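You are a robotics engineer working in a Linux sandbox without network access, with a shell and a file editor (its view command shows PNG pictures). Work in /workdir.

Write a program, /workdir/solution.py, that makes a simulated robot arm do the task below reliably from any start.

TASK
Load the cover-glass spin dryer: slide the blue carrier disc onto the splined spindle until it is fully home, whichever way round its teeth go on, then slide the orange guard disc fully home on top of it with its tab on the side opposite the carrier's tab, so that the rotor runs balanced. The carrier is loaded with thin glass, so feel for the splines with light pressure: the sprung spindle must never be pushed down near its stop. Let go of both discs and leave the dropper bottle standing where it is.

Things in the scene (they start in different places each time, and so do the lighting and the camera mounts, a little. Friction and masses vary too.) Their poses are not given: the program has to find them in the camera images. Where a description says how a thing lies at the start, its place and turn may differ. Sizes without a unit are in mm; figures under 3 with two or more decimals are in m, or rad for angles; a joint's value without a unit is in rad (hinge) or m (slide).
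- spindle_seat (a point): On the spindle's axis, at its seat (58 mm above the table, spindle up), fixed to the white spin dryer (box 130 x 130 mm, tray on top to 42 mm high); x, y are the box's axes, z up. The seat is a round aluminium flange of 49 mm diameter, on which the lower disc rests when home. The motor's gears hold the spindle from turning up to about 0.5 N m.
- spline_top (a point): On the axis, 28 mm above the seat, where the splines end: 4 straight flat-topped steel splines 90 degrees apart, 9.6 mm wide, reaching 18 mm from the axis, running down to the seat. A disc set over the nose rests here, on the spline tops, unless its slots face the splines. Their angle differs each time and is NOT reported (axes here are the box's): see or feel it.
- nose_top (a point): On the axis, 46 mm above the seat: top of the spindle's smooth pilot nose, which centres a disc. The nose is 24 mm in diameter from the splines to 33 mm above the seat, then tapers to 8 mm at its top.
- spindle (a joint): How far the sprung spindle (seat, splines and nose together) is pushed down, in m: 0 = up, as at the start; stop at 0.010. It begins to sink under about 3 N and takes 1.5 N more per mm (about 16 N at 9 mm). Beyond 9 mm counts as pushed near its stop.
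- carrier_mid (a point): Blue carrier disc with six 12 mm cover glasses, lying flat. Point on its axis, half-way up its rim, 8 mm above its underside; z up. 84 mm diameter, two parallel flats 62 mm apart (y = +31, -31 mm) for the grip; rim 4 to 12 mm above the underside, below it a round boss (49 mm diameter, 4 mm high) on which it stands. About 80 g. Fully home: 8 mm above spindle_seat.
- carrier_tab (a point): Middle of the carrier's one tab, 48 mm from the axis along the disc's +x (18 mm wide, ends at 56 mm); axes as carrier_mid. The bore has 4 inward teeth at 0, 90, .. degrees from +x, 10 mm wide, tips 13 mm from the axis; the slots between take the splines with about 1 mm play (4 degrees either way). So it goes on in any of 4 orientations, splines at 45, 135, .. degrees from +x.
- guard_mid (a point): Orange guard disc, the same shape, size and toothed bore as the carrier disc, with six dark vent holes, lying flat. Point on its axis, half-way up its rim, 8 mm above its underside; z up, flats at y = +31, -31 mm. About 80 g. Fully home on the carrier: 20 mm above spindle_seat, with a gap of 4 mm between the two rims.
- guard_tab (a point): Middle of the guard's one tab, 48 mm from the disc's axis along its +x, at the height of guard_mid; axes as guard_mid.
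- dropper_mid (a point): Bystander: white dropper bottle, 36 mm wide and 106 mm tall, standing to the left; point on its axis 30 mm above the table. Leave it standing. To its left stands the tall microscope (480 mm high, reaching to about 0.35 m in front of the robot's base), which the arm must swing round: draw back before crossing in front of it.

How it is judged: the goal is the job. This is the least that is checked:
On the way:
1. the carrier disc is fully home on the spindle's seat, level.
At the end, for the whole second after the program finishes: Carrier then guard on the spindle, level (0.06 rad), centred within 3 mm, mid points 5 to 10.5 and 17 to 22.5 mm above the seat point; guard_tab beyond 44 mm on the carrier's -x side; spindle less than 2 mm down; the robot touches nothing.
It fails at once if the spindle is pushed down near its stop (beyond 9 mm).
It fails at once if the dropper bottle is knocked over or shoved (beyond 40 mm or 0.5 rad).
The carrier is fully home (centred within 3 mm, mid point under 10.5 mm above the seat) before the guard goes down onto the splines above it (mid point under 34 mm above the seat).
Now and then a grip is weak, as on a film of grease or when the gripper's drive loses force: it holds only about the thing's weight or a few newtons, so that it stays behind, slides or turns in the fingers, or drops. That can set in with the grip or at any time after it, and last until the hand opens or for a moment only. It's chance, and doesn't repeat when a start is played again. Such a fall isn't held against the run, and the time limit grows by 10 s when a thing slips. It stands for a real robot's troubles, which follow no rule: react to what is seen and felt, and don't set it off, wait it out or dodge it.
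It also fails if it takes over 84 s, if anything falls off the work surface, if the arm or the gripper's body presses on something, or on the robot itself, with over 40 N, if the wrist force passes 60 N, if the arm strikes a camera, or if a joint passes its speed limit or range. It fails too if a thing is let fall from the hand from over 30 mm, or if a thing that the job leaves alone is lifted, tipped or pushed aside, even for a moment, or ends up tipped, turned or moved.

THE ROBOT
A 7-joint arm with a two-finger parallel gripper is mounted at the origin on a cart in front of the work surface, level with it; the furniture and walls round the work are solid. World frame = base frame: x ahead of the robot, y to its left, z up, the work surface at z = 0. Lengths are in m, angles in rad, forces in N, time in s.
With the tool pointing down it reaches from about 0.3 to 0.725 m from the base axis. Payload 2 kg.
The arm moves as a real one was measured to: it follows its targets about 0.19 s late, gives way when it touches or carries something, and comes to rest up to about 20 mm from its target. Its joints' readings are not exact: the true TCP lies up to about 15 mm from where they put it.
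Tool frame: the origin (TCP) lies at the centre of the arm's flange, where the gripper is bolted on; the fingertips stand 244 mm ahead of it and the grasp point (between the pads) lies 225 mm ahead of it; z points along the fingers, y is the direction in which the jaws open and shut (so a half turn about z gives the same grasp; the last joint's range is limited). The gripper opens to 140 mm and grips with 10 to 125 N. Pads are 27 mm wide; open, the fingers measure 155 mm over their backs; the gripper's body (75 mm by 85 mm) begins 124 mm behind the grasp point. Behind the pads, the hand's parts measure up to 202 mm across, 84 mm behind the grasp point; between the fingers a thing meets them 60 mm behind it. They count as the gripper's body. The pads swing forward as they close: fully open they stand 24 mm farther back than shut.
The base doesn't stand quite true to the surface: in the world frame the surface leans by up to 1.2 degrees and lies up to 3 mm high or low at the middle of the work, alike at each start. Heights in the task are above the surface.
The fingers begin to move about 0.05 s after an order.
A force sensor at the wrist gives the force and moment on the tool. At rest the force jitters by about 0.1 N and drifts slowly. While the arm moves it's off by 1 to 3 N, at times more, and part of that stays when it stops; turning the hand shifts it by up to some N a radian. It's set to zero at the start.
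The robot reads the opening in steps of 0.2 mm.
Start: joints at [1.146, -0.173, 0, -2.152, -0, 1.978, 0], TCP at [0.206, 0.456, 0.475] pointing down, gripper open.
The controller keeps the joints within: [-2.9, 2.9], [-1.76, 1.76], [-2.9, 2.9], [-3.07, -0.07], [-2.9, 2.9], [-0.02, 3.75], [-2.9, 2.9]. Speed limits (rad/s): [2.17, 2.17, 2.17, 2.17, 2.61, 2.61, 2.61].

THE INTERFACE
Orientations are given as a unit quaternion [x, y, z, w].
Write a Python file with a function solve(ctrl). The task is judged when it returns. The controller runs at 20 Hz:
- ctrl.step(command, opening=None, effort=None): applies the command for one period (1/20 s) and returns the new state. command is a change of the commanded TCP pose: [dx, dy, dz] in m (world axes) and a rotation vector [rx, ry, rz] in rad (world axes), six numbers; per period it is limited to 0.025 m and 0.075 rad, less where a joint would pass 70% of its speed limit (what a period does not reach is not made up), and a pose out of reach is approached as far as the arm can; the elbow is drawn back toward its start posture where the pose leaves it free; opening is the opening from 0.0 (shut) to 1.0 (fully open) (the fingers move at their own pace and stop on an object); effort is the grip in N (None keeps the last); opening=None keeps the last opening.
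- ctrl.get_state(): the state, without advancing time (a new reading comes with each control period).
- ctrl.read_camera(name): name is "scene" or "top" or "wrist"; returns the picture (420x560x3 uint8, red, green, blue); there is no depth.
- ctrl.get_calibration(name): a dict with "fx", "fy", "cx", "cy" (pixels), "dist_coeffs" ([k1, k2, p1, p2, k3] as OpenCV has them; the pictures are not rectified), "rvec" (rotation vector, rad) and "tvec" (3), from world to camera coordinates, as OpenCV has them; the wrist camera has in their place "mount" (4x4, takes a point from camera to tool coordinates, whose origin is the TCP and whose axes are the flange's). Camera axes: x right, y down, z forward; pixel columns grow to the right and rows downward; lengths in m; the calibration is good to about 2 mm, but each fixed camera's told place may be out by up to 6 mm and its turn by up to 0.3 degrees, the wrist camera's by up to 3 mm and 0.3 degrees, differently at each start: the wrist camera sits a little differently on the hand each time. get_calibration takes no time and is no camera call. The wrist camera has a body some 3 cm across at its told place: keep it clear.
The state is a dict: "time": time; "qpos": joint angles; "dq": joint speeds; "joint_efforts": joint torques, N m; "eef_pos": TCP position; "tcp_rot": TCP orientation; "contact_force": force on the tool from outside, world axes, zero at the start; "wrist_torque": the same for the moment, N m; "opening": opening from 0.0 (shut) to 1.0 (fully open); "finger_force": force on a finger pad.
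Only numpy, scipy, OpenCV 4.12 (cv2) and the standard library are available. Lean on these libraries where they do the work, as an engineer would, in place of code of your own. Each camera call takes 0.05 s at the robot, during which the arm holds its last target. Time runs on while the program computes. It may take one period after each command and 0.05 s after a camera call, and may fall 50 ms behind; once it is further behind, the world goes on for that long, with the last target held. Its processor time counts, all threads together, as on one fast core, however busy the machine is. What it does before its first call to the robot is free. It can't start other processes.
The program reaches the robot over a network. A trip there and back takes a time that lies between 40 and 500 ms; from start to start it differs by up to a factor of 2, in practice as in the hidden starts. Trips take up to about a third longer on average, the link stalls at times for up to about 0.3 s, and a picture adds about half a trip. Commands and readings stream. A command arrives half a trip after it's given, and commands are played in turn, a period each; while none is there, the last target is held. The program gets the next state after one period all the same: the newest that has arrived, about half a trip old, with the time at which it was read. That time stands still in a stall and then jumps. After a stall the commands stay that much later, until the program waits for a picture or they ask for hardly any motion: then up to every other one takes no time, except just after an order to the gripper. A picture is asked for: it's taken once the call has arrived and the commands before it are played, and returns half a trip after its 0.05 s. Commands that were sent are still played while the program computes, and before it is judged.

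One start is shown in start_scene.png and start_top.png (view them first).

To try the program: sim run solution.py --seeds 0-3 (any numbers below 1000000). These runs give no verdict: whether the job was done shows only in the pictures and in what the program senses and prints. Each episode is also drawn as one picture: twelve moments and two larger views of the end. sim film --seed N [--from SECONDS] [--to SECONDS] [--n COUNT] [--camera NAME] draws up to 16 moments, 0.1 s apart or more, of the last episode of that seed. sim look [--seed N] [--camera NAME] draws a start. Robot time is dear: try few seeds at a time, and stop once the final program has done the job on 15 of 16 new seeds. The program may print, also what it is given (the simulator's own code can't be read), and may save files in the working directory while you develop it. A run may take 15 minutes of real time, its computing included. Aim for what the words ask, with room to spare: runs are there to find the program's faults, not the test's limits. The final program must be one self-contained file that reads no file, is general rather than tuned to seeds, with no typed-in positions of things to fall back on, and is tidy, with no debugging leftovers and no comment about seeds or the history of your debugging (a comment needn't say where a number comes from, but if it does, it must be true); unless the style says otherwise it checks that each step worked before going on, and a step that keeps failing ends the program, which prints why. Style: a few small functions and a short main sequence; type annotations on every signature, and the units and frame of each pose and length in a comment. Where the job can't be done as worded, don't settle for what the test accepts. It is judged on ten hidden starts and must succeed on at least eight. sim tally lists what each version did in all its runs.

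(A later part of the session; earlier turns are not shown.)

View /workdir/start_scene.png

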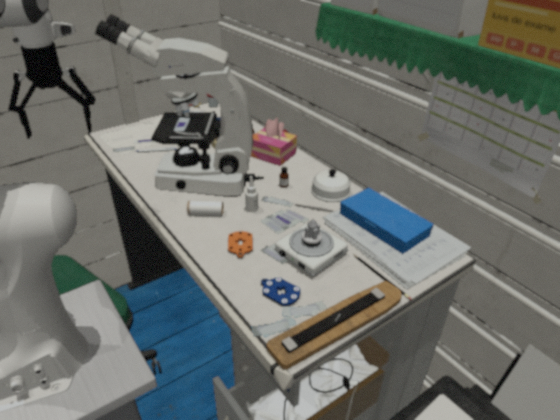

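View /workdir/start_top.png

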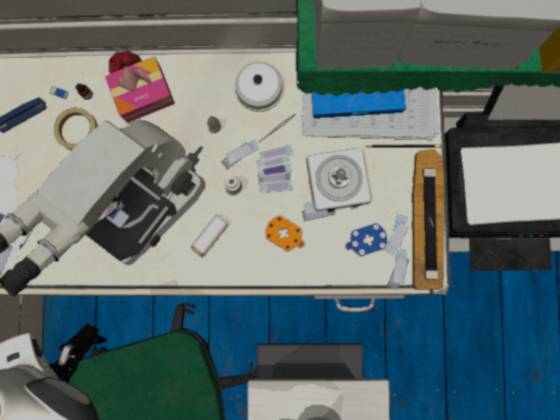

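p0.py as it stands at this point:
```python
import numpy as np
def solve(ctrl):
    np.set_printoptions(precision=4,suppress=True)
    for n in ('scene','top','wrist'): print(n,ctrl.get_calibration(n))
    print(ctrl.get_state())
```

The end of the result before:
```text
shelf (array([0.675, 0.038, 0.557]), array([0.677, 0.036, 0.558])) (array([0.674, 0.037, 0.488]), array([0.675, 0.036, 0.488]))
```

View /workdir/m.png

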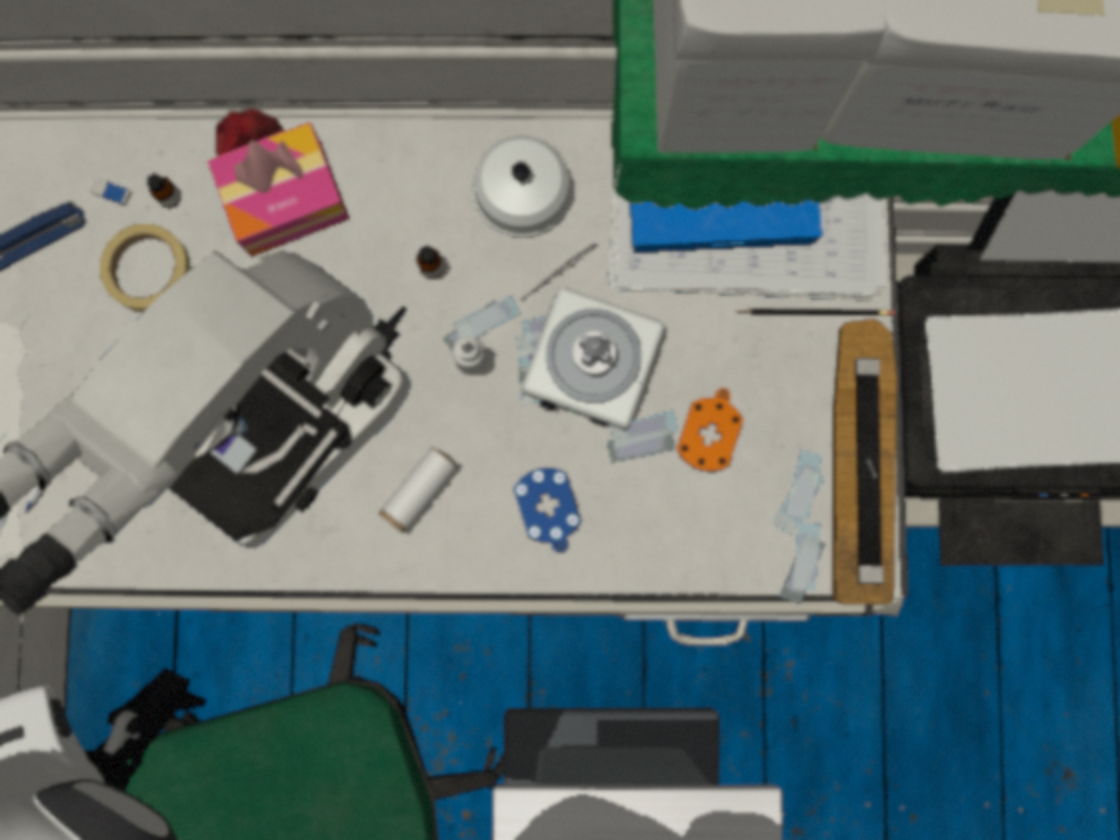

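```bash
cd /workdir; mkdir -p d0; cat > p0.py <<'E'
import numpy as np,pickle,os
def solve(ctrl):
    o={n:(ctrl.read_camera(n),ctrl.get_calibration(n)) for n in ('scene','top','wrist')}
    t=[ctrl.step([0]*6)['time'] for _ in range(2)]
    k=int(abs(o['top'][1]['tvec'][0])*1e7)
    pickle.dump(o,open(f'/workdir/d0/{k}.pkl','wb')); print(k,t,o['wrist'][1]['mount'][:3,3],o['wrist'][1]['fx'])
E
sim run p0.py --seeds 0-23 | grep -v -e peaks -e printed; ls d0
```

```text
seed 0: ran (2.06 s)
    841851 [0.6, 0.6583] [-0.07987945  0.01574155  0.02064138] 350.94109057246914
seed 1: ran (1.94 s)
    787204 [0.5167, 0.5583] [-0.07987962  0.01574336  0.02063936] 350.94109057246914
seed 2: ran (1.95 s)
    904784 [0.5417, 0.5917] [-0.07987613  0.01574392  0.02063634] 350.94109057246914
seed 3: ran (1.99 s)
    802921 [0.5583, 0.6] [-0.07987877  0.01574213  0.02064024] 350.94109057246914
seed 4: ran (1.94 s)
    822858 [0.5083, 0.5583] [-0.07988069  0.01574401  0.02063932] 350.94109057246914
seed 5: ran (2.08 s)
    812063 [0.6667, 0.7167] [-0.079876    0.01574268  0.02063771] 350.94109057246914
seed 6: ran (1.87 s)
    506203 [0.4667, 0.5167] [-0.07987967  0.01574301  0.02063981] 350.94109057246914
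seed 7: ran (1.84 s)
    571644 [0.425, 0.475] [-0.07988178  0.01574532  0.0206385 ] 350.94109057246914
seed 8: ran (1.99 s)
    780881 [0.55, 0.5917] [-0.07987652  0.01574396  0.02063655] 350.94109057246914
seed 9: ran (1.8 s)
    842975 [0.4, 0.45] [-0.07987601  0.01574406  0.02063608] 350.94109057246914
seed 10: ran (1.82 s)
    683591 [0.4083, 0.4583] [-0.07987873  0.01574247  0.02063982] 350.94109057246914
seed 11: ran (1.92 s)
    698557 [0.4833, 0.5417] [-0.07987803  0.01574587  0.02063532] 350.94109057246914
seed 12: ran (1.85 s)
    535476 [0.4417, 0.4917] [-0.07987717  0.01574136  0.02064006] 350.94109057246914
seed 13: ran (1.87 s)
    924962 [0.4583, 0.5083] [-0.0798756   0.01574464  0.0206351 ] 350.94109057246914
seed 14: ran (1.95 s)
    919356 [0.525, 0.5667] [-0.07987688  0.01574194  0.02063918] 350.94109057246914
seed 15: ran (1.87 s)
    852693 [0.45, 0.5] [-0.07988003  0.0157419   0.02064136] 350.94109057246914
seed 16: ran (1.95 s)
    756512 [0.5083, 0.5583] [-0.07987791  0.01574392  0.02063754] 350.94109057246914
seed 17: ran (2.0 s)
    885399 [0.5583, 0.6083] [-0.07987553  0.01574349  0.02063643] 350.94109057246914
seed 18: ran (1.83 s)
    927954 [0.4167, 0.475] [-0.07987589  0.01574233  0.02063805] 350.94109057246914
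seed 19: ran (2.04 s)
    843113 [0.6167, 0.6667] [-0.07987308  0.01574167  0.0206369 ] 350.94109057246914
seed 20: ran (2.0 s)
    610605 [0.5667, 0.6167] [-0.07988018  0.01574271  0.0206405 ] 350.94109057246914
seed 21: ran (1.83 s)
    512159 [0.425, 0.475] [-0.07987792  0.01574552  0.02063565] 350.94109057246914
seed 22: ran (1.95 s)
    677042 [0.525, 0.5583] [-0.0798783   0.01574495  0.02063659] 350.94109057246914
seed 23: ran (1.9 s)
    359518 [0.475, 0.525] [-0.07987819  0.0157438   0.02063788] 350.94109057246914
seed 0 drawn, picture: /workdir/pics/film_25_0.png
seed 1 drawn, picture: /workdir/pics/film_25_1.png
seed 2 drawn, picture: /workdir/pics/film_25_2.png
seed 3 drawn, picture: /workdir/pics/film_25_3.png
seed 4 drawn, picture: /workdir/pics/film_25_4.png
seed 5 drawn, picture: /workdir/pics/film_25_5.png
seed 6 drawn, picture: /workdir/pics/film_25_6.png
seed 7 drawn, picture: /workdir/pics/film_25_7.png
seed 8 drawn, picture: /workdir/pics/film_25_8.png
seed 9 drawn, picture: /workdir/pics/film_25_9.png
seed 10 drawn, picture: /workdir/pics/film_25_10.png
seed 11 drawn, picture: /workdir/pics/film_25_11.png
seed 12 drawn, picture: /workdir/pics/film_25_12.png
seed 13 drawn, picture: /workdir/pics/film_25_13.png
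seed 14 drawn, picture: /workdir/pics/film_25_14.png
seed 15 drawn, picture: /workdir/pics/film_25_15.png
seed 16 drawn, picture: /workdir/pics/film_25_16.png
seed 17 drawn, picture: /workdir/pics/film_25_17.png
seed 18 drawn, picture: /workdir/pics/film_25_18.png
seed 19 drawn, picture: /workdir/pics/film_25_19.png
seed 20 drawn, picture: /workdir/pics/film_25_20.png
seed 21 drawn, picture: /workdir/pics/film_25_21.png
seed 22 drawn, picture: /workdir/pics/film_25_22.png
seed 23 drawn, picture: /workdir/pics/film_25_23.png
24 run
359518.pkl
506203.pkl
512159.pkl
535476.pkl
571644.pkl
610605.pkl
677042.pkl
683591.pkl
698557.pkl
756512.pkl
780881.pkl
787204.pkl
802921.pkl
812063.pkl
822858.pkl
841851.pkl
842975.pkl
843113.pkl
852693.pkl
885399.pkl
904784.pkl
919356.pkl
924962.pkl
927954.pkl
```

```bash
cd /workdir; cat > t1.py <<'E'
import cv2,numpy as np,pickle,glob,os
np.set_printoptions(precision=3,suppress=True)
def rect(im,c,z,x0=.38,x1=.78,y0=-.25,y1=.25,s=.001):
    X,Y=np.meshgrid(np.arange(x0,x1,s),np.arange(y0,y1,s))
    R=cv2.Rodrigues(c['rvec'])[0];P=np.stack([X,Y,X*0+z],-1)@R.T+c['tvec'];u=P[...,:2]/P[...,2:];u=u*(1+c['dist_coeffs'][0]*(u**2).sum(-1,keepdims=True))
    return cv2.remap(im,(u[...,0]*c['fx']+c['cx']).astype('f'),(u[...,1]*c['fy']+c['cy']).astype('f'),cv2.INTER_CUBIC)
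T=[];P=[]
for f in sorted(glob.glob('d0/*.pkl'),key=os.path.getmtime):
    o=pickle.load(open(f,'rb'));r=rect(*o['top'],.042)
    g=np.log(cv2.cvtColor(r,cv2.COLOR_RGB2GRAY).astype('f')+10);gx,gy=cv2.Sobel(g,-1,1,0),cv2.Sobel(g,-1,0,1);m=np.hypot(gx,gy)+.08
    x,y=np.meshgrid(np.arange(-60,61.),np.arange(-60,61.));rr=np.hypot(x,y)+1e-9
    k=np.exp(-(rr-53)**2/4);k/=k.sum()
    S=cv2.filter2D(gx/m,-1,k*x/rr)+cv2.filter2D(gy/m,-1,k*y/rr)
    _,v,_,p=cv2.minMaxLoc(S);S2=S.copy();cv2.circle(S2,p,25,0,-1);print(f,.38+p[0]/1e3,-.25+p[1]/1e3,v,S2.max())
    c=cv2.getRectSubPix(r,(160,160),p);T.append(cv2.resize(c,None,fx=1.5,fy=1.5))
    P.append(cv2.warpPolar(g,(80,90),p,80,0).mean(0))
print(np.c_[np.arange(80),np.mean(P,0)][10:70].T)
cv2.imwrite('m.png',np.vstack([np.hstack(T[k:k+6]) for k in range(0,24,6)])[...,::-1])
E
python3 t1.py
```

View /workdir/m.png

```text
d0/802921.pkl 0.612 0.04299999999999998 0.8184806108474731 0.28159088
d0/787204.pkl 0.591 0.11399999999999999 0.812949538230896 0.32410654
d0/841851.pkl 0.631 0.04999999999999999 0.8122708201408386 0.27801728
d0/904784.pkl 0.607 0.14600000000000002 0.7916090488433838 0.33975977
d0/822858.pkl 0.629 0.07100000000000001 0.6946463584899902 0.32566065
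d0/506203.pkl 0.624 0.05499999999999999 0.6223039627075195 0.3254863
d0/812063.pkl 0.573 0.10099999999999998 0.6199343204498291 0.30210477
d0/571644.pkl 0.629 0.10199999999999998 0.7250608205795288 0.28364956
d0/683591.pkl 0.602 0.10199999999999998 0.8005497455596924 0.2758879
d0/780881.pkl 0.595 -0.006000000000000005 0.6479161977767944 0.36147717
d0/842975.pkl 0.64 0.05399999999999999 0.7257674932479858 0.33257532
d0/698557.pkl 0.59 0.05499999999999999 0.8131216168403625 0.4111731
d0/535476.pkl 0.614 0.15500000000000003 0.74205482006073 0.3064862
d0/919356.pkl 0.632 0.066 0.7486616373062134 0.36923882
d0/924962.pkl 0.671 0.134 0.7797464728355408 0.28755927
d0/852693.pkl 0.622 0.10499999999999998 0.5765584111213684 0.32279783
d0/756512.pkl 0.548 0.05099999999999999 0.7214194536209106 0.31304753
d0/885399.pkl 0.556 0.01200000000000001 0.7881606817245483 0.34352392
d0/927954.pkl 0.622 0.09200000000000003 0.8180522918701172 0.31760192
d0/843113.pkl 0.624 0.11099999999999999 0.8022662401199341 0.25074202
d0/610605.pkl 0.588 0.0050000000000000044 0.7864862680435181 0.39374012
d0/512159.pkl 0.637 0.08500000000000002 0.7638605833053589 0.27399793
d0/677042.pkl 0.5800000000000001 0.07900000000000001 0.6509105563163757 0.33129448
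d0/359518.pkl 0.63 0.07400000000000001 0.7699843049049377 0.3206964
[[10.    11.    12.    13.    14.    15.    16.    17.    18.    19.
  20.    21.    22.    23.    24.    25.    26.    27.    28.    29.
  30.    31.    32.    33.    34.    35.    36.    37.    38.    39.
  40.    41.    42.    43.    44.    45.    46.    47.    48.    49.
  50.    51.    52.    53.    54.    55.    56.    57.    58.    59.
  60.    61.    62.    63.    64.    65.    66.    67.    68.    69.   ]
 [ 4.849  4.878  4.913  4.947  4.98   5.006  5.027  5.033  5.034  5.025
   5.019  5.017  5.027  5.047  5.07   5.095  5.115  5.129  5.138  5.144
   5.148  5.151  5.154  5.156  5.158  5.159  5.161  5.162  5.163  5.162
   5.155  5.146  5.129  5.103  5.075  5.053  5.029  5.013  5.007  5.008
   5.017  5.038  5.071  5.118  5.177  5.226  5.265  5.297  5.312  5.315
   5.309  5.294  5.275  5.249  5.223  5.202  5.181  5.169  5.161  5.156]]
```

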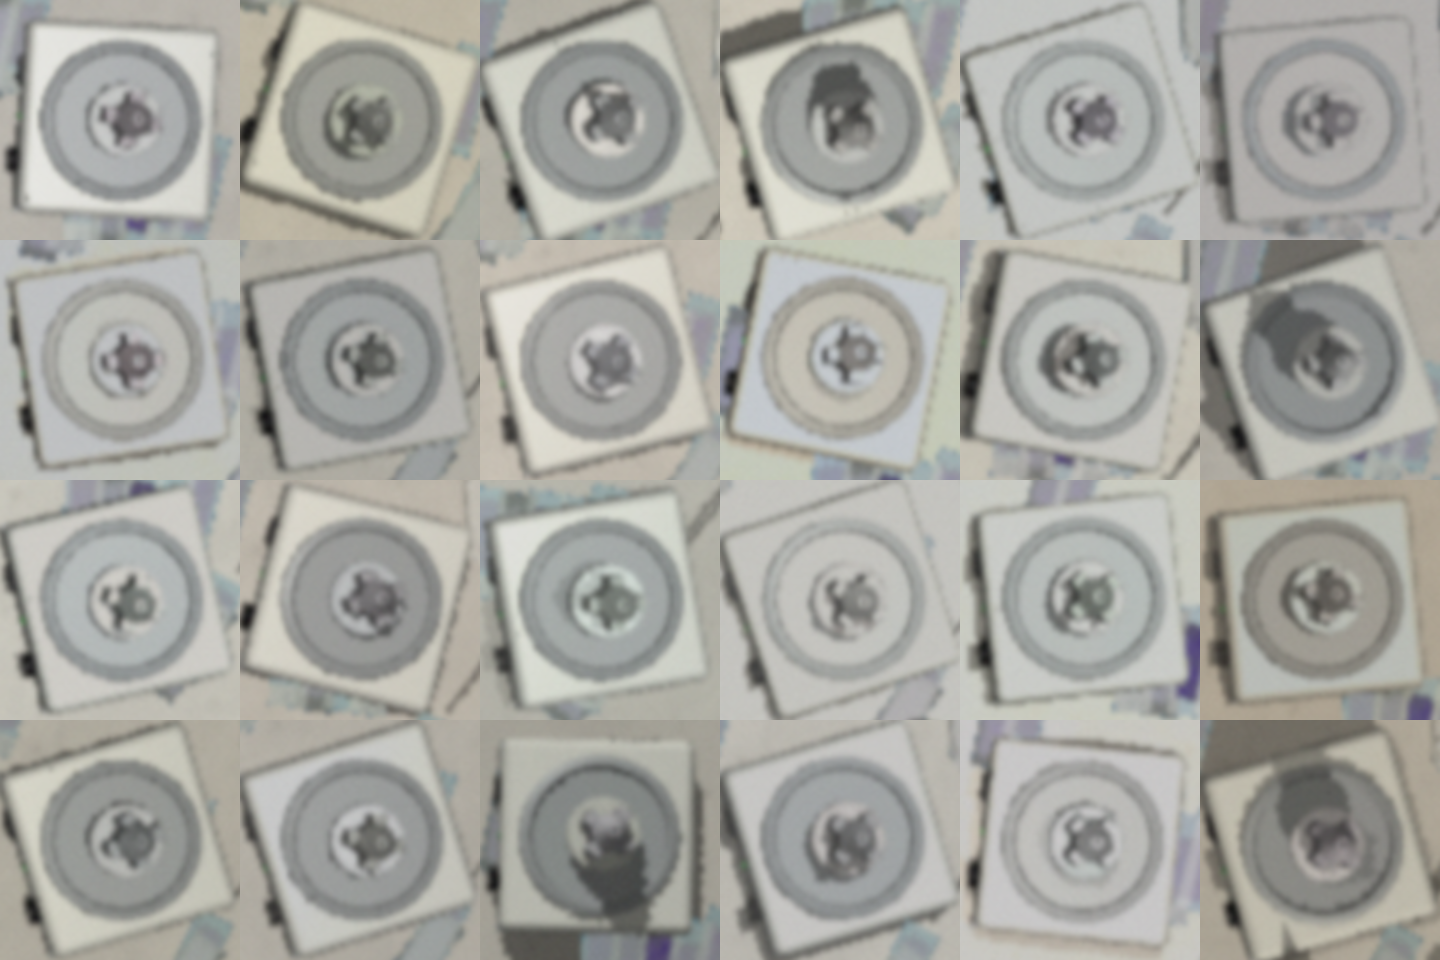

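```bash
cd /workdir; mkdir -p d1; cat > p1.py <<'E'
import numpy as np,pickle,cv2
from scipy.spatial.transform import Rotation as Ro
def down(y): return Ro.from_euler('z',y)*Ro.from_euler('x',np.pi)
class A:
    def __init__(s,c):
        s.c=c;st=c.get_state();s.p=np.array(st['eef_pos']);s.R=Ro.from_quat(st['tcp_rot']);s.log=[];s.pics=[];s.st=st;s.tag=''
    def step(s,p,R=None,**k):
        R=R or s.R
        s.st=s.c.step(np.r_[p-s.p,(R*s.R.inv()).as_rotvec()],**k);s.p=np.array(p);s.R=R;s.log.append((s.tag,s.p,R.as_quat(),s.st))
    def move(s,p,yaw,T,**k):
        p0,R0=s.p,s.R;w=(down(yaw)*R0.inv()).as_rotvec();n=int(T*20)
        for i in range(1,n+1):
            u=i/n;u=u*u*(3-2*u);s.step(p0+u*(np.array(p)-p0),Ro.from_rotvec(w*u)*R0,**k)
    def wait(s,T,**k):
        for _ in range(int(T*20)): s.step(s.p,**k)
    def pic(s,tag):
        im=s.c.read_camera('wrist');s.step(s.p);s.pics.append((tag,im,s.st));print(tag,s.st['time'],(s.st['eef_pos']-s.p).round(4),(Ro.from_quat(s.st['tcp_rot'])*s.R.inv()).as_rotvec().round(4),s.st['contact_force'].round(1),s.st['opening'])
def solve(c):
    a=A(c);top=(c.read_camera('top'),c.get_calibration('top'))
    try:
        a.tag='go';a.move([.22,.25,.44],.85,1.2,opening=.6);a.move([.36,.05,.42],.15,1.2);a.move([.52,.05,.42],0,1.2);a.wait(1);a.pic('over')
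        a.move([.60,.05,.36],0,1);a.wait(1);a.pic('dry1')
        a.tag='small'
        for d in ([.002,0,0],[.002,0,0],[-.002,0,0],[-.002,0,0],[0,.002,0],[0,.002,0],[0,-.004,0],[0,0,.002],[0,0,-.002]):
            a.step(a.p+d);a.wait(.7);print(d,(a.st['eef_pos']-a.p).round(4))
        a.tag='dry';a.move([.60,.05,.36],.7,1);a.wait(.7);a.pic('dry2')
        a.move([.60,.05,.36],-.7,1.8);a.wait(.7);a.pic('dry3')
        a.move([.47,.10,.34],0.25,1.5);a.wait(.7);a.pic('car')
        a.move([.46,-.04,.29],0,1.5);a.wait(.7);a.pic('free')
        a.tag='touch';f0=a.st['contact_force'][2]
        for i in range(120):
            a.step(a.p+[0,0,-.001])
            if a.st['contact_force'][2]-f0>12:break
        a.wait(1);a.pic('touch')
        a.tag='up';a.move(a.p+[0,0,.04],0,2);a.wait(.5)
        for o in (0.443,0,1):
            a.wait(1.5,opening=o,effort=30);a.pic(f'o{o}')
    finally: pickle.dump((a.log,a.pics,top,c.get_calibration('wrist')),open('/workdir/d1/a.pkl','wb'))
E
sim run p1.py --seeds 0; python3 -c "
import pickle,cv2,numpy as np
log,pics,*_=pickle.load(open('d1/a.pkl','rb'))
I=[p[1] for p in pics];I+=[I[0]*0]*(12-len(I))
cv2.imwrite('m.png',np.vstack([np.hstack(I[k:k+3]) for k in range(0,12,3)])[...,::-1])
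np.set_printoptions(precision=1,suppress=True,linewidth=200)
for i,(t,p,q,s) in enumerate(log):
  if (t in('touch','up') and i%2==0) or i%6==0: print(t,round(s['time'],2),p*1e3,(s['eef_pos']-p)*1e3,s['contact_force'],round(s['opening'],3))
"
```

View /workdir/m.png

```text
seed 0: ran (37.93 s)
  peaks (forces smoothed over 0.04 s; joint_speed as a share of its limit): {'wrist_N': 20.34, 'joint_speed': 0.44}
  printed:
    over 5.0167 [-0.0045 -0.0005 -0.0038] [-0.0083 -0.0076  0.0112] [ 1.7 -1.8 -0.3] 0.5993142857142857
    dry1 7.275 [-0.0054  0.0011 -0.003 ] [-0.0123  0.0049 -0.0137] [ 1.8 -1.6 -0.4] 0.5993142857142857
    [0.002, 0, 0] [-0.0065  0.001  -0.0017]
    [0.002, 0, 0] [-0.0065  0.0011 -0.0019]
    [-0.002, 0, 0] [-0.0045  0.0012 -0.0019]
    [-0.002, 0, 0] [-0.0025  0.0014 -0.002 ]
    [0, 0.002, 0] [-0.0027  0.0013 -0.002 ]
    [0, 0.002, 0] [-0.0028  0.0011 -0.0021]
    [0, -0.004, 0] [-0.0025  0.0011 -0.0021]
    [0, 0, 0.002] [-0.0025  0.0013 -0.0041]
    [0, 0, -0.002] [-0.0025  0.0013 -0.0021]
    dry2 15.9833 [-0.0025  0.0015 -0.0021] [ 0.0123  0.0033 -0.0227] [ 1.1 -0.4 -0.3] 0.5993142857142857
    dry3 18.7833 [-0.0022 -0.0018 -0.0019] [-0.0078  0.0011  0.0236] [ 1.8 -3.5 -0. ] 0.5993142857142857
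    car 21.225 [ 0.0055  0.0002 -0.0042] [ 0.0006  0.0187 -0.0216] [ 2.2 -1.3 -0.1] 0.5993142857142857
    free 23.8083 [0.0002 0.002  0.0012] [ 0.0089  0.0102 -0.0202] [ 1.7 -1.8 -0.1] 0.5993142857142857
    touch 28.7667 [0.     0.0016 0.0225] [ 0.0017  0.0063 -0.0077] [-4.4 -1.9 19.2] 0.6009428571428571
    o0.443 33.0 [ 0.0015  0.0013 -0.0077] [ 0.0017 -0.0122 -0.0082] [ 2.1 -2.   0.1] 0.4429714285714285
    o0 34.775 [ 0.0015  0.0013 -0.0077] [ 0.0018 -0.0123 -0.0082] [ 2.3 -1.9  0.1] 0.0
    o1 36.5417 [ 0.0015  0.0013 -0.0077] [ 0.0018 -0.0123 -0.0083] [ 1.9 -1.9 -0.2] 0.9999428571428571
seed 0 drawn, picture: /workdir/pics/film_26_0.png
1 run
go 0.19 [206.2 454.7 473.1] [-0.1  1.   0.2] [ 0.1  0.1 -0. ] 1.0
go 0.48 [209.  413.5 466.4] [-2.9 42.   6. ] [-0.1 -0.  -0.2] 0.647
go 0.79 [213.9 340.1 454.6] [-1.2 90.8  7.4] [-0.5  1.7 -0.6] 0.599
go 1.09 [218.4 273.1 443.7] [ 4.3 86.6 10.3] [ 0.2  0.2 -0. ] 0.599
go 1.39 [220.7 249.  439.9] [ 5.4 38.1  4.6] [ 0.5 -0.1 -0.7] 0.599
go 1.69 [248.8 208.9 435.9] [-25.6  44.9   3.5] [-0.2  0.  -0.5] 0.599
go 1.99 [298.7 137.5 428.8] [-50.5  82.1   6.3] [ 0.4  1.1 -0.2] 0.599
go 2.29 [344.3  72.4 422.2] [-46.2  72.3   7.7] [ 1.9 -0.1  0. ] 0.599
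go 2.59 [360.8  50.  420. ] [-27.   24.6   2.2] [ 1.3 -1.9 -0.3] 0.599
go 2.89 [392.9  50.  420. ] [-39.3  -1.8  -2.4] [ 1.7 -2.2 -0.1] 0.599
go 3.17 [450.  50. 420.] [-74.7  -3.4  -0.1] [ 0.8 -1.5 -0.5] 0.599
go 3.49 [502.1  50.  420. ] [-72.4  -3.7   2.8] [ 1.5 -1.1 -0.4] 0.599
go 3.79 [520.  50. 420.] [-34.5  -2.3   0.3] [ 2.4 -2.2  0.2] 0.599
go 4.09 [520.  50. 420.] [-6.4 -0.8 -4.4] [ 2.4 -1.5 -0.3] 0.599
go 4.39 [520.  50. 420.] [-4.4 -0.6 -4.2] [ 1.9 -1.8 -0.4] 0.599
go 4.67 [520.  50. 420.] [-4.4 -0.6 -3.9] [ 1.8 -1.7 -0.5] 0.599
go 5.22 [528.3  50.  413.8] [-12.8  -0.6   2.5] [ 1.8 -1.9 -0.2] 0.599
go 5.52 [560.  50. 390.] [-40.   -0.7  23.1] [ 0.9 -2.4  0.7] 0.599
go 5.82 [591.7  50.  366.2] [-44.2   0.1  25.6] [ 1.8 -2.   0.2] 0.599
go 6.11 [600.  50. 360.] [-20.3   0.7   5.4] [ 2.3 -1.6 -0.3] 0.599
go 6.41 [600.  50. 360.] [-6.6  0.9 -4.2] [ 2.2 -1.8 -0.3] 0.599
go 6.72 [600.  50. 360.] [-5.4  1.1 -2.7] [ 1.7 -1.8 -0.1] 0.599
go 7.01 [600.  50. 360.] [-5.4  1.1 -2.9] [ 1.7 -1.8 -0.1] 0.599
small 7.53 [602.  50. 360.] [-7.2  1.1 -2.7] [ 2.  -1.6 -0.3] 0.599
small 7.83 [602.  50. 360.] [-6.5  1.  -1.7] [ 2.1 -1.5 -0.4] 0.599
small 8.12 [604.  50. 360.] [-8.5  1.  -1.7] [ 2.1 -1.5 -0.2] 0.599
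small 8.43 [604.  50. 360.] [-7.1  1.  -1.5] [ 2.  -1.9 -0. ] 0.599
small 8.72 [604.  50. 360.] [-6.5  1.1 -1.9] [ 2.  -1.8 -0.1] 0.599
small 9.01 [602.  50. 360.] [-4.5  1.1 -1.9] [ 1.8 -1.9  0. ] 0.599
small 9.32 [602.  50. 360.] [-4.5  1.2 -1.9] [ 1.8 -1.9  0. ] 0.599
small 9.62 [600.  50. 360.] [-2.5  1.2 -1.9] [ 2.  -1.9  0.1] 0.599
small 9.92 [600.  50. 360.] [-2.5  1.3 -2. ] [ 1.8 -2.1  0.1] 0.599
small 10.22 [600.  50. 360.] [-2.5  1.4 -2. ] [ 1.8 -2.   0.2] 0.599
small 10.53 [600.  52. 360.] [-2.5 -0.6 -2. ] [ 1.9 -2.4  0.1] 0.599
small 10.82 [600.  52. 360.] [-2.7  1.3 -2. ] [ 1.9 -2.1  0.2] 0.599
small 11.11 [600.  54. 360.] [-2.6 -0.8 -2. ] [ 1.7 -2.   0.1] 0.599
small 11.43 [600.  54. 360.] [-2.7  0.3 -2. ] [ 2.  -2.1 -0.3] 0.599
small 11.72 [600.  54. 360.] [-2.8  1.1 -2.1] [ 1.9 -1.9 -0.1] 0.599
small 12.01 [600.  50. 360.] [-2.8  4.7 -2.1] [ 2.  -1.8 -0.4] 0.599
small 12.33 [600.  50. 360.] [-2.4  0.8 -2.1] [ 1.9 -1.5  0.1] 0.599
small 12.62 [600.  50. 362.] [-2.5  1.3 -4.1] [ 2.  -1.5 -0.2] 0.599
small 12.92 [600.  50. 362.] [-2.5  1.4 -4.1] [ 1.9 -1.6 -0.2] 0.599
small 13.22 [600.  50. 362.] [-2.5  1.3 -4.1] [ 2.  -1.6 -0. ] 0.599
small 13.53 [600.  50. 360.] [-2.5  1.4 -2.1] [ 2.  -1.7 -0. ] 0.599
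small 13.82 [600.  50. 360.] [-2.5  1.3 -2.1] [ 2.1 -1.7 -0.1] 0.599
dry 14.12 [600.  50. 360.] [-2.5  1.3 -2.1] [ 1.8 -1.6 -0.1] 0.599
dry 14.43 [600.  50. 360.] [-2.5  1.8 -2.1] [ 1.8 -2.  -0.3] 0.599
dry 14.72 [600.  50. 360.] [-2.5  1.9 -2.1] [ 1.5 -1.8 -0. ] 0.599
dry 15.03 [600.  50. 360.] [-2.5  1.5 -2.1] [ 1.1 -0.9 -0.3] 0.599
dry 15.32 [600.  50. 360.] [-2.5  1.4 -2.1] [ 1.  -0.5 -0.1] 0.599
dry 15.62 [600.  50. 360.] [-2.5  1.4 -2.1] [ 1.1 -0.8 -0. ] 0.599
dry 16.12 [600.  50. 360.] [-2.5  1.4 -2.1] [ 1.1 -0.5 -0.3] 0.599
dry 16.4 [600.  50. 360.] [-2.5  1.4 -2.1] [ 0.6 -0.6 -0.3] 0.599
dry 16.73 [600.  50. 360.] [-2.3 -0.8 -2.1] [ 1.2  0.1 -0.4] 0.599
dry 17.02 [600.  50. 360.] [-2.2 -2.3 -2.2] [ 1.5 -0.9  0.7] 0.599
dry 17.32 [600.  50. 360.] [-2.2 -1.7 -2.1] [ 1.6 -1.9 -0.3] 0.599
dry 17.62 [600.  50. 360.] [-2.2 -1.8 -2. ] [ 1.9 -2.3 -0.8] 0.599
dry 17.93 [600.  50. 360.] [-2.2 -1.8 -1.9] [ 2.  -3.1 -0.1] 0.599
dry 18.21 [600.  50. 360.] [-2.2 -1.8 -1.9] [ 1.6 -3.4 -0.2] 0.599
dry 18.78 [600.  50. 360.] [-2.2 -1.8 -1.9] [ 1.8 -3.5 -0. ] 0.599
dry 19.08 [586.5  55.2 357.9] [11.3 -7.   0.2] [ 1.8 -3.8 -0.1] 0.599
dry 19.38 [554.2  67.6 353. ] [ 38.3 -11.7  -0.4] [ 2.3 -3.6 -0.5] 0.599
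dry 19.68 [515.8  82.4 347. ] [ 49.6 -12.5  -2. ] [ 2.1 -2.6 -0.6] 0.599
dry 19.98 [483.5  94.8 342.1] [ 43.2 -10.8  -1.1] [ 2.2 -2.7 -0. ] 0.599
dry 20.27 [470. 100. 340.] [23.5 -4.2 -3.2] [ 1.9 -2.1 -0.4] 0.599
dry 20.57 [470. 100. 340.] [ 6.8  0.1 -4.4] [ 1.8 -1.2 -0.2] 0.599
dry 20.88 [470. 100. 340.] [ 5.6 -0.  -4.2] [ 2.  -1.3 -0.1] 0.599
dry 21.38 [469.7  96.1 338.6] [ 5.8  4.2 -2.8] [ 1.9 -1.2  0.2] 0.599
dry 21.68 [467.8  69.8 329.2] [ 7.1 28.3  4.9] [ 1.8 -0.4 -0.2] 0.599
dry 21.98 [465.  30. 315.] [ 8.1 43.3  9.6] [ 1.4 -0.9  0.4] 0.599
dry 22.15 [462.2  -9.8 300.8] [ 8.9 59.2 16.4] [ 1.9 -1.  -0.5] 0.599
dry 22.57 [460.3 -36.1 291.4] [ 5.  44.5 14.3] [ 1.8 -0.6  0.3] 0.599
dry 22.88 [460. -40. 290.] [ 1.5 20.4  8.1] [ 2.2 -1.1 -0.2] 0.599
dry 23.18 [460. -40. 290.] [0.2 2.8 1.5] [ 1.6 -2.  -0.6] 0.599
dry 23.81 [460. -40. 290.] [0.2 2.  1.2] [ 1.7 -1.8 -0.1] 0.599
touch 23.95 [460. -40. 288.] [0.2 2.  3.2] [ 1.9 -1.8 -0.2] 0.599
touch 24.04 [460. -40. 286.] [0.2 2.  5.2] [ 1.7 -1.8 -0.3] 0.599
touch 24.06 [460. -40. 284.] [0.2 2.  7.2] [ 1.7 -1.9 -0.3] 0.599
touch 24.06 [460. -40. 282.] [0.2 2.  9.2] [ 1.7 -1.9 -0.3] 0.599
touch 24.34 [460. -40. 280.] [0.1 2.  8.9] [ 2.  -2.4  0.1] 0.599
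touch 24.44 [460. -40. 278.] [0.1 2.  9.9] [ 1.8 -2.2  0.2] 0.599
touch 24.5 [460. -40. 276.] [ 0.2  2.  11.5] [ 1.8 -2.2  0.1] 0.599
touch 24.64 [460. -40. 274.] [ 0.2  2.  12. ] [ 1.8 -1.6  0.3] 0.599
touch 24.74 [460. -40. 272.] [ 0.1  2.  12.2] [ 1.3 -2.   0.2] 0.599
touch 24.84 [460. -40. 270.] [ 0.1  2.  12.1] [ 2.2 -1.7  0.1] 0.599
touch 24.94 [460. -40. 268.] [ 0.   2.  11.9] [ 1.9 -1.7 -0.2] 0.599
touch 25.04 [460. -40. 266.] [ 0.1  2.  11.9] [ 2.  -2.2 -0.3] 0.599
touch 25.14 [460. -40. 264.] [ 0.1  2.  11.8] [ 2.  -2.1 -0. ] 0.599
touch 25.24 [460. -40. 262.] [ 0.1  2.  11.8] [ 2.  -2.3  0. ] 0.599
touch 25.35 [460. -40. 260.] [ 0.2  2.  11.7] [ 1.5 -1.8 -0.2] 0.599
touch 25.43 [460. -40. 258.] [ 0.2  2.  12.2] [ 2.1 -1.9 -0.3] 0.599
touch 25.54 [460. -40. 256.] [ 0.2  2.  11.9] [ 1.9 -2.   0.2] 0.599
touch 25.63 [460. -40. 254.] [ 0.2  2.  12.1] [ 1.9 -2.1  0.2] 0.599
touch 25.73 [460. -40. 252.] [ 0.2  2.  12.1] [ 1.6 -1.8  0.7] 0.599
touch 25.78 [460. -40. 250.] [ 0.2  2.  13.1] [ 2.  -1.6  0.5] 0.599
touch 25.78 [460. -40. 248.] [ 0.2  2.  15.1] [ 2.  -1.6  0.5] 0.599
touch 26.04 [460. -40. 246.] [ 0.2  1.9 11.9] [ 1.9 -2.   0.6] 0.599
touch 26.14 [460. -40. 244.] [ 0.3  2.  11.9] [ 2.3 -2.2 -0.2] 0.599
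touch 26.25 [460. -40. 242.] [ 0.3  1.9 11.7] [ 1.9 -2.1  0.1] 0.599
touch 26.34 [460. -40. 240.] [ 0.3  1.9 11.9] [ 1.9 -2.2 -0.3] 0.599
touch 26.44 [460. -40. 238.] [ 0.3  1.9 11.9] [ 1.8 -2.3  0.1] 0.599
touch 26.53 [460. -40. 236.] [ 0.3  1.9 12.1] [ 1.9 -1.9 -0.1] 0.599
touch 26.64 [460. -40. 234.] [ 0.3  1.9 11.9] [ 1.8 -2.  -0.3] 0.599
touch 26.73 [460. -40. 232.] [ 0.4  2.  12.9] [-1.  -2.7  4.9] 0.599
touch 26.84 [460. -40. 230.] [ 0.4  1.9 14.9] [ 0.1 -2.4  5.3] 0.599
touch 26.92 [460. -40. 228.] [ 0.3  1.8 16.9] [-0.1 -2.1  5.7] 0.599
touch 26.92 [460. -40. 226.] [ 0.3  1.8 18.9] [-0.1 -2.1  5.7] 0.599
touch 27.14 [460. -40. 224.] [ 0.2  1.8 20.7] [-1.5 -2.2 10.1] 0.599
touch 27.24 [460. -40. 222.] [ 0.2  1.8 22.7] [-2.  -1.8 12.2] 0.599
touch 27.34 [460. -40. 222.] [ 0.1  1.8 22.6] [-2.4 -1.9 14. ] 0.599
touch 27.44 [460. -40. 222.] [ 0.1  1.8 22.6] [-3.2 -1.8 15.8] 0.601
touch 27.54 [460. -40. 222.] [ 0.1  1.7 22.6] [-3.6 -1.8 17.7] 0.601
touch 27.64 [460. -40. 222.] [ 0.   1.7 22.5] [-4.4 -1.8 19.3] 0.601
touch 27.74 [460. -40. 222.] [ 0.   1.7 22.5] [-4.3 -1.9 19.1] 0.601
touch 27.84 [460. -40. 222.] [ 0.   1.7 22.5] [-4.4 -1.8 19.2] 0.601
touch 27.94 [460. -40. 222.] [ 0.   1.7 22.5] [-4.3 -2.  19.2] 0.601
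touch 28.04 [460. -40. 222.] [ 0.   1.7 22.5] [-4.3 -1.8 19.2] 0.601
touch 28.14 [460. -40. 222.] [ 0.   1.6 22.5] [-4.4 -1.7 19.1] 0.601
touch 28.24 [460. -40. 222.] [ 0.   1.6 22.5] [-4.3 -1.9 19.2] 0.601
up 28.82 [460.  -40.  222.1] [ 0.   1.6 22.4] [-4.3 -1.9 19.1] 0.601
up 28.91 [460.  -40.  222.6] [ 0.   1.6 21.9] [-4.4 -1.8 19.2] 0.601
up 29.02 [460.  -40.  223.7] [ 0.   1.6 20.8] [-4.2 -1.8 19.4] 0.601
up 29.12 [460.  -40.  225.2] [ 0.   1.6 19.3] [-4.2 -1.9 19.1] 0.601
up 29.22 [460.  -40.  227.2] [ 0.   1.6 17.3] [-4.2 -1.9 18.8] 0.601
up 29.32 [460.  -40.  229.4] [ 0.   1.5 15.1] [-4.2 -2.  19. ] 0.601
up 29.42 [460.  -40.  231.9] [ 0.   1.5 12.6] [-3.9 -1.9 17.7] 0.601
up 29.52 [460.  -40.  234.7] [0.  1.5 9.9] [-3.7 -1.9 15.9] 0.601
up 29.61 [460.  -40.  237.5] [0.  1.5 7.1] [-3.4 -1.9 14.6] 0.601
up 29.71 [460.  -40.  240.5] [0.  1.5 4.1] [-3.2 -1.9 13. ] 0.601
up 29.82 [460.  -40.  243.5] [0.  1.5 1.2] [-3.  -1.7 11.1] 0.601
up 29.91 [460.  -40.  246.5] [ 0.   1.5 -1.7] [-2.6 -1.8  9.2] 0.599
up 30.02 [460.  -40.  249.3] [ 0.   1.4 -4.6] [-2.4 -1.8  7.3] 0.599
up 30.12 [460.  -40.  252.1] [ 0.1  1.4 -7.2] [-2.  -1.9  5.4] 0.599
up 30.15 [460.  -40.  254.6] [ 0.1  1.4 -9.7] [-2.1 -2.   5. ] 0.599
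up 30.15 [460.  -40.  256.8] [  0.1   1.4 -12. ] [-2.1 -2.   5. ] 0.599
up 30.42 [460.  -40.  258.8] [  0.1   1.4 -13.7] [ 2.2 -1.9 -0.2] 0.599
up 30.52 [460.  -40.  260.3] [  0.1   1.3 -15.2] [ 2.1 -2.  -0.2] 0.599
up 30.61 [460.  -40.  261.4] [  0.2   1.3 -15.6] [ 2.1 -2.  -0.3] 0.599
up 30.71 [460.  -40.  261.9] [  0.5   1.3 -14.6] [ 1.7 -1.7  0. ] 0.599
up 30.82 [460. -40. 262.] [  0.9   1.3 -12.4] [ 1.9 -1.9  0.2] 0.599
up 30.91 [460. -40. 262.] [  1.3   1.3 -10.7] [ 1.7 -2.1  0.3] 0.599
up 31.01 [460. -40. 262.] [ 1.5  1.3 -9.2] [ 2.  -1.9 -0.1] 0.599
up 31.12 [460. -40. 262.] [ 1.5  1.3 -8.2] [ 1.9 -2.1 -0.2] 0.599
up 31.22 [460. -40. 262.] [ 1.5  1.3 -7.8] [ 2.1 -2.   0. ] 0.599
up 31.32 [460. -40. 262.] [ 1.5  1.3 -7.7] [ 2.1 -1.9 -0.1] 0.599
up 31.42 [460. -40. 262.] [ 1.5  1.3 -7.7] [ 2.2 -1.9 -0.1] 0.599
up 31.52 [460. -40. 262.] [ 1.5  1.3 -7.7] [ 2.1 -2.  -0.2] 0.458
up 31.62 [460. -40. 262.] [ 1.5  1.3 -7.7] [ 2.1 -2.1 -0.1] 0.443
up 31.72 [460. -40. 262.] [ 1.5  1.3 -7.7] [ 2.2 -1.9 -0.2] 0.443
up 31.82 [460. -40. 262.] [ 1.5  1.3 -7.7] [ 2.2 -1.9 -0. ] 0.443
up 31.82 [460. -40. 262.] [ 1.5  1.3 -7.7] [ 2.2 -1.9 -0. ] 0.443
up 32.02 [460. -40. 262.] [ 1.5  1.3 -7.7] [ 2.  -1.9 -0.1] 0.443
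up 32.12 [460. -40. 262.] [ 1.5  1.3 -7.7] [ 2.  -1.8 -0.1] 0.443
up 32.22 [460. -40. 262.] [ 1.5  1.3 -7.7] [ 2.2 -1.9 -0.1] 0.443
up 32.32 [460. -40. 262.] [ 1.5  1.3 -7.7] [ 2.2 -1.9 -0.1] 0.443
up 32.42 [460. -40. 262.] [ 1.5  1.3 -7.7] [ 2.  -1.9 -0.2] 0.443
up 32.51 [460. -40. 262.] [ 1.5  1.3 -7.7] [ 2.1 -1.8 -0.1] 0.443
up 32.62 [460. -40. 262.] [ 1.5  1.3 -7.7] [ 2.2 -2.1 -0.1] 0.443
up 32.72 [460. -40. 262.] [ 1.5  1.3 -7.7] [ 2.1 -1.9 -0.2] 0.443
up 33.0 [460. -40. 262.] [ 1.5  1.3 -7.7] [ 2.1 -2.   0.1] 0.443
up 33.1 [460. -40. 262.] [ 1.5  1.3 -7.7] [ 2.  -1.9  0.1] 0.443
up 33.21 [460. -40. 262.] [ 1.5  1.3 -7.7] [ 2.2 -1.8 -0.1] 0.342
up 33.3 [460. -40. 262.] [ 1.5  1.3 -7.7] [ 2.1 -2.  -0.2] 0.179
up 33.4 [460. -40. 262.] [ 1.5  1.3 -7.7] [ 2.2 -1.8 -0.1] 0.01
up 33.5 [460. -40. 262.] [ 1.5  1.3 -7.7] [ 2.3 -2.   0.1] 0.0
up 33.6 [460. -40. 262.] [ 1.5  1.3 -7.7] [ 2.3 -2.1 -0.1] 0.0
up 33.7 [460. -40. 262.] [ 1.5  1.3 -7.7] [ 2.2 -2.   0.1] 0.0
up 33.8 [460. -40. 262.] [ 1.5  1.3 -7.7] [ 2.2 -1.9 -0.1] 0.0
up 33.89 [460. -40. 262.] [ 1.5  1.3 -7.7] [ 2.1 -2.   0. ] 0.0
up 34.0 [460. -40. 262.] [ 1.5  1.3 -7.7] [ 2.3 -2.1  0.1] 0.0
up 34.1 [460. -40. 262.] [ 1.5  1.3 -7.7] [ 2.1 -2.  -0.2] 0.0
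up 34.2 [460. -40. 262.] [ 1.5  1.3 -7.7] [ 2.1 -1.9 -0.1] 0.0
up 34.3 [460. -40. 262.] [ 1.5  1.3 -7.7] [ 2.2 -2.  -0.1] 0.0
up 34.39 [460. -40. 262.] [ 1.5  1.3 -7.7] [ 2.  -1.9  0. ] 0.0
up 34.39 [460. -40. 262.] [ 1.5  1.3 -7.7] [ 2.  -1.9  0. ] 0.0
up 34.83 [460. -40. 262.] [ 1.5  1.3 -7.7] [ 2.2 -2.   0.1] 0.0
up 34.94 [460. -40. 262.] [ 1.5  1.3 -7.7] [ 2.2 -2.  -0.2] 0.016
up 35.04 [460. -40. 262.] [ 1.5  1.3 -7.7] [ 2.1 -1.8  0. ] 0.189
up 35.12 [460. -40. 262.] [ 1.5  1.3 -7.7] [ 2.1 -2.  -0.1] 0.339
up 35.24 [460. -40. 262.] [ 1.5  1.3 -7.7] [ 2.1 -2.1  0.2] 0.547
up 35.35 [460. -40. 262.] [ 1.5  1.3 -7.7] [ 2.  -2.   0.4] 0.739
up 35.44 [460. -40. 262.] [ 1.5  1.3 -7.7] [ 2.  -2.   0.3] 0.904
up 35.54 [460. -40. 262.] [ 1.5  1.3 -7.7] [ 2.1 -2.   0. ] 1.0
up 35.63 [460. -40. 262.] [ 1.5  1.3 -7.7] [ 2.1 -2.1 -0. ] 1.0
up 35.74 [460. -40. 262.] [ 1.5  1.3 -7.7] [ 2.  -2.2 -0.3] 1.0
up 35.84 [460. -40. 262.] [ 1.5  1.3 -7.7] [ 2.1 -2.   0. ] 1.0
up 35.94 [460. -40. 262.] [ 1.5  1.3 -7.7] [ 2.  -2.2 -0.1] 1.0
up 36.04 [460. -40. 262.] [ 1.5  1.3 -7.7] [ 2.  -2.   0.1] 1.0
up 36.14 [460. -40. 262.] [ 1.5  1.3 -7.7] [ 2.1 -2.  -0.1] 1.0
up 36.24 [460. -40. 262.] [ 1.5  1.3 -7.7] [ 2.  -2.1  0.1] 1.0
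up 36.54 [460. -40. 262.] [ 1.5  1.3 -7.7] [ 1.9 -1.9 -0.2] 1.0
```

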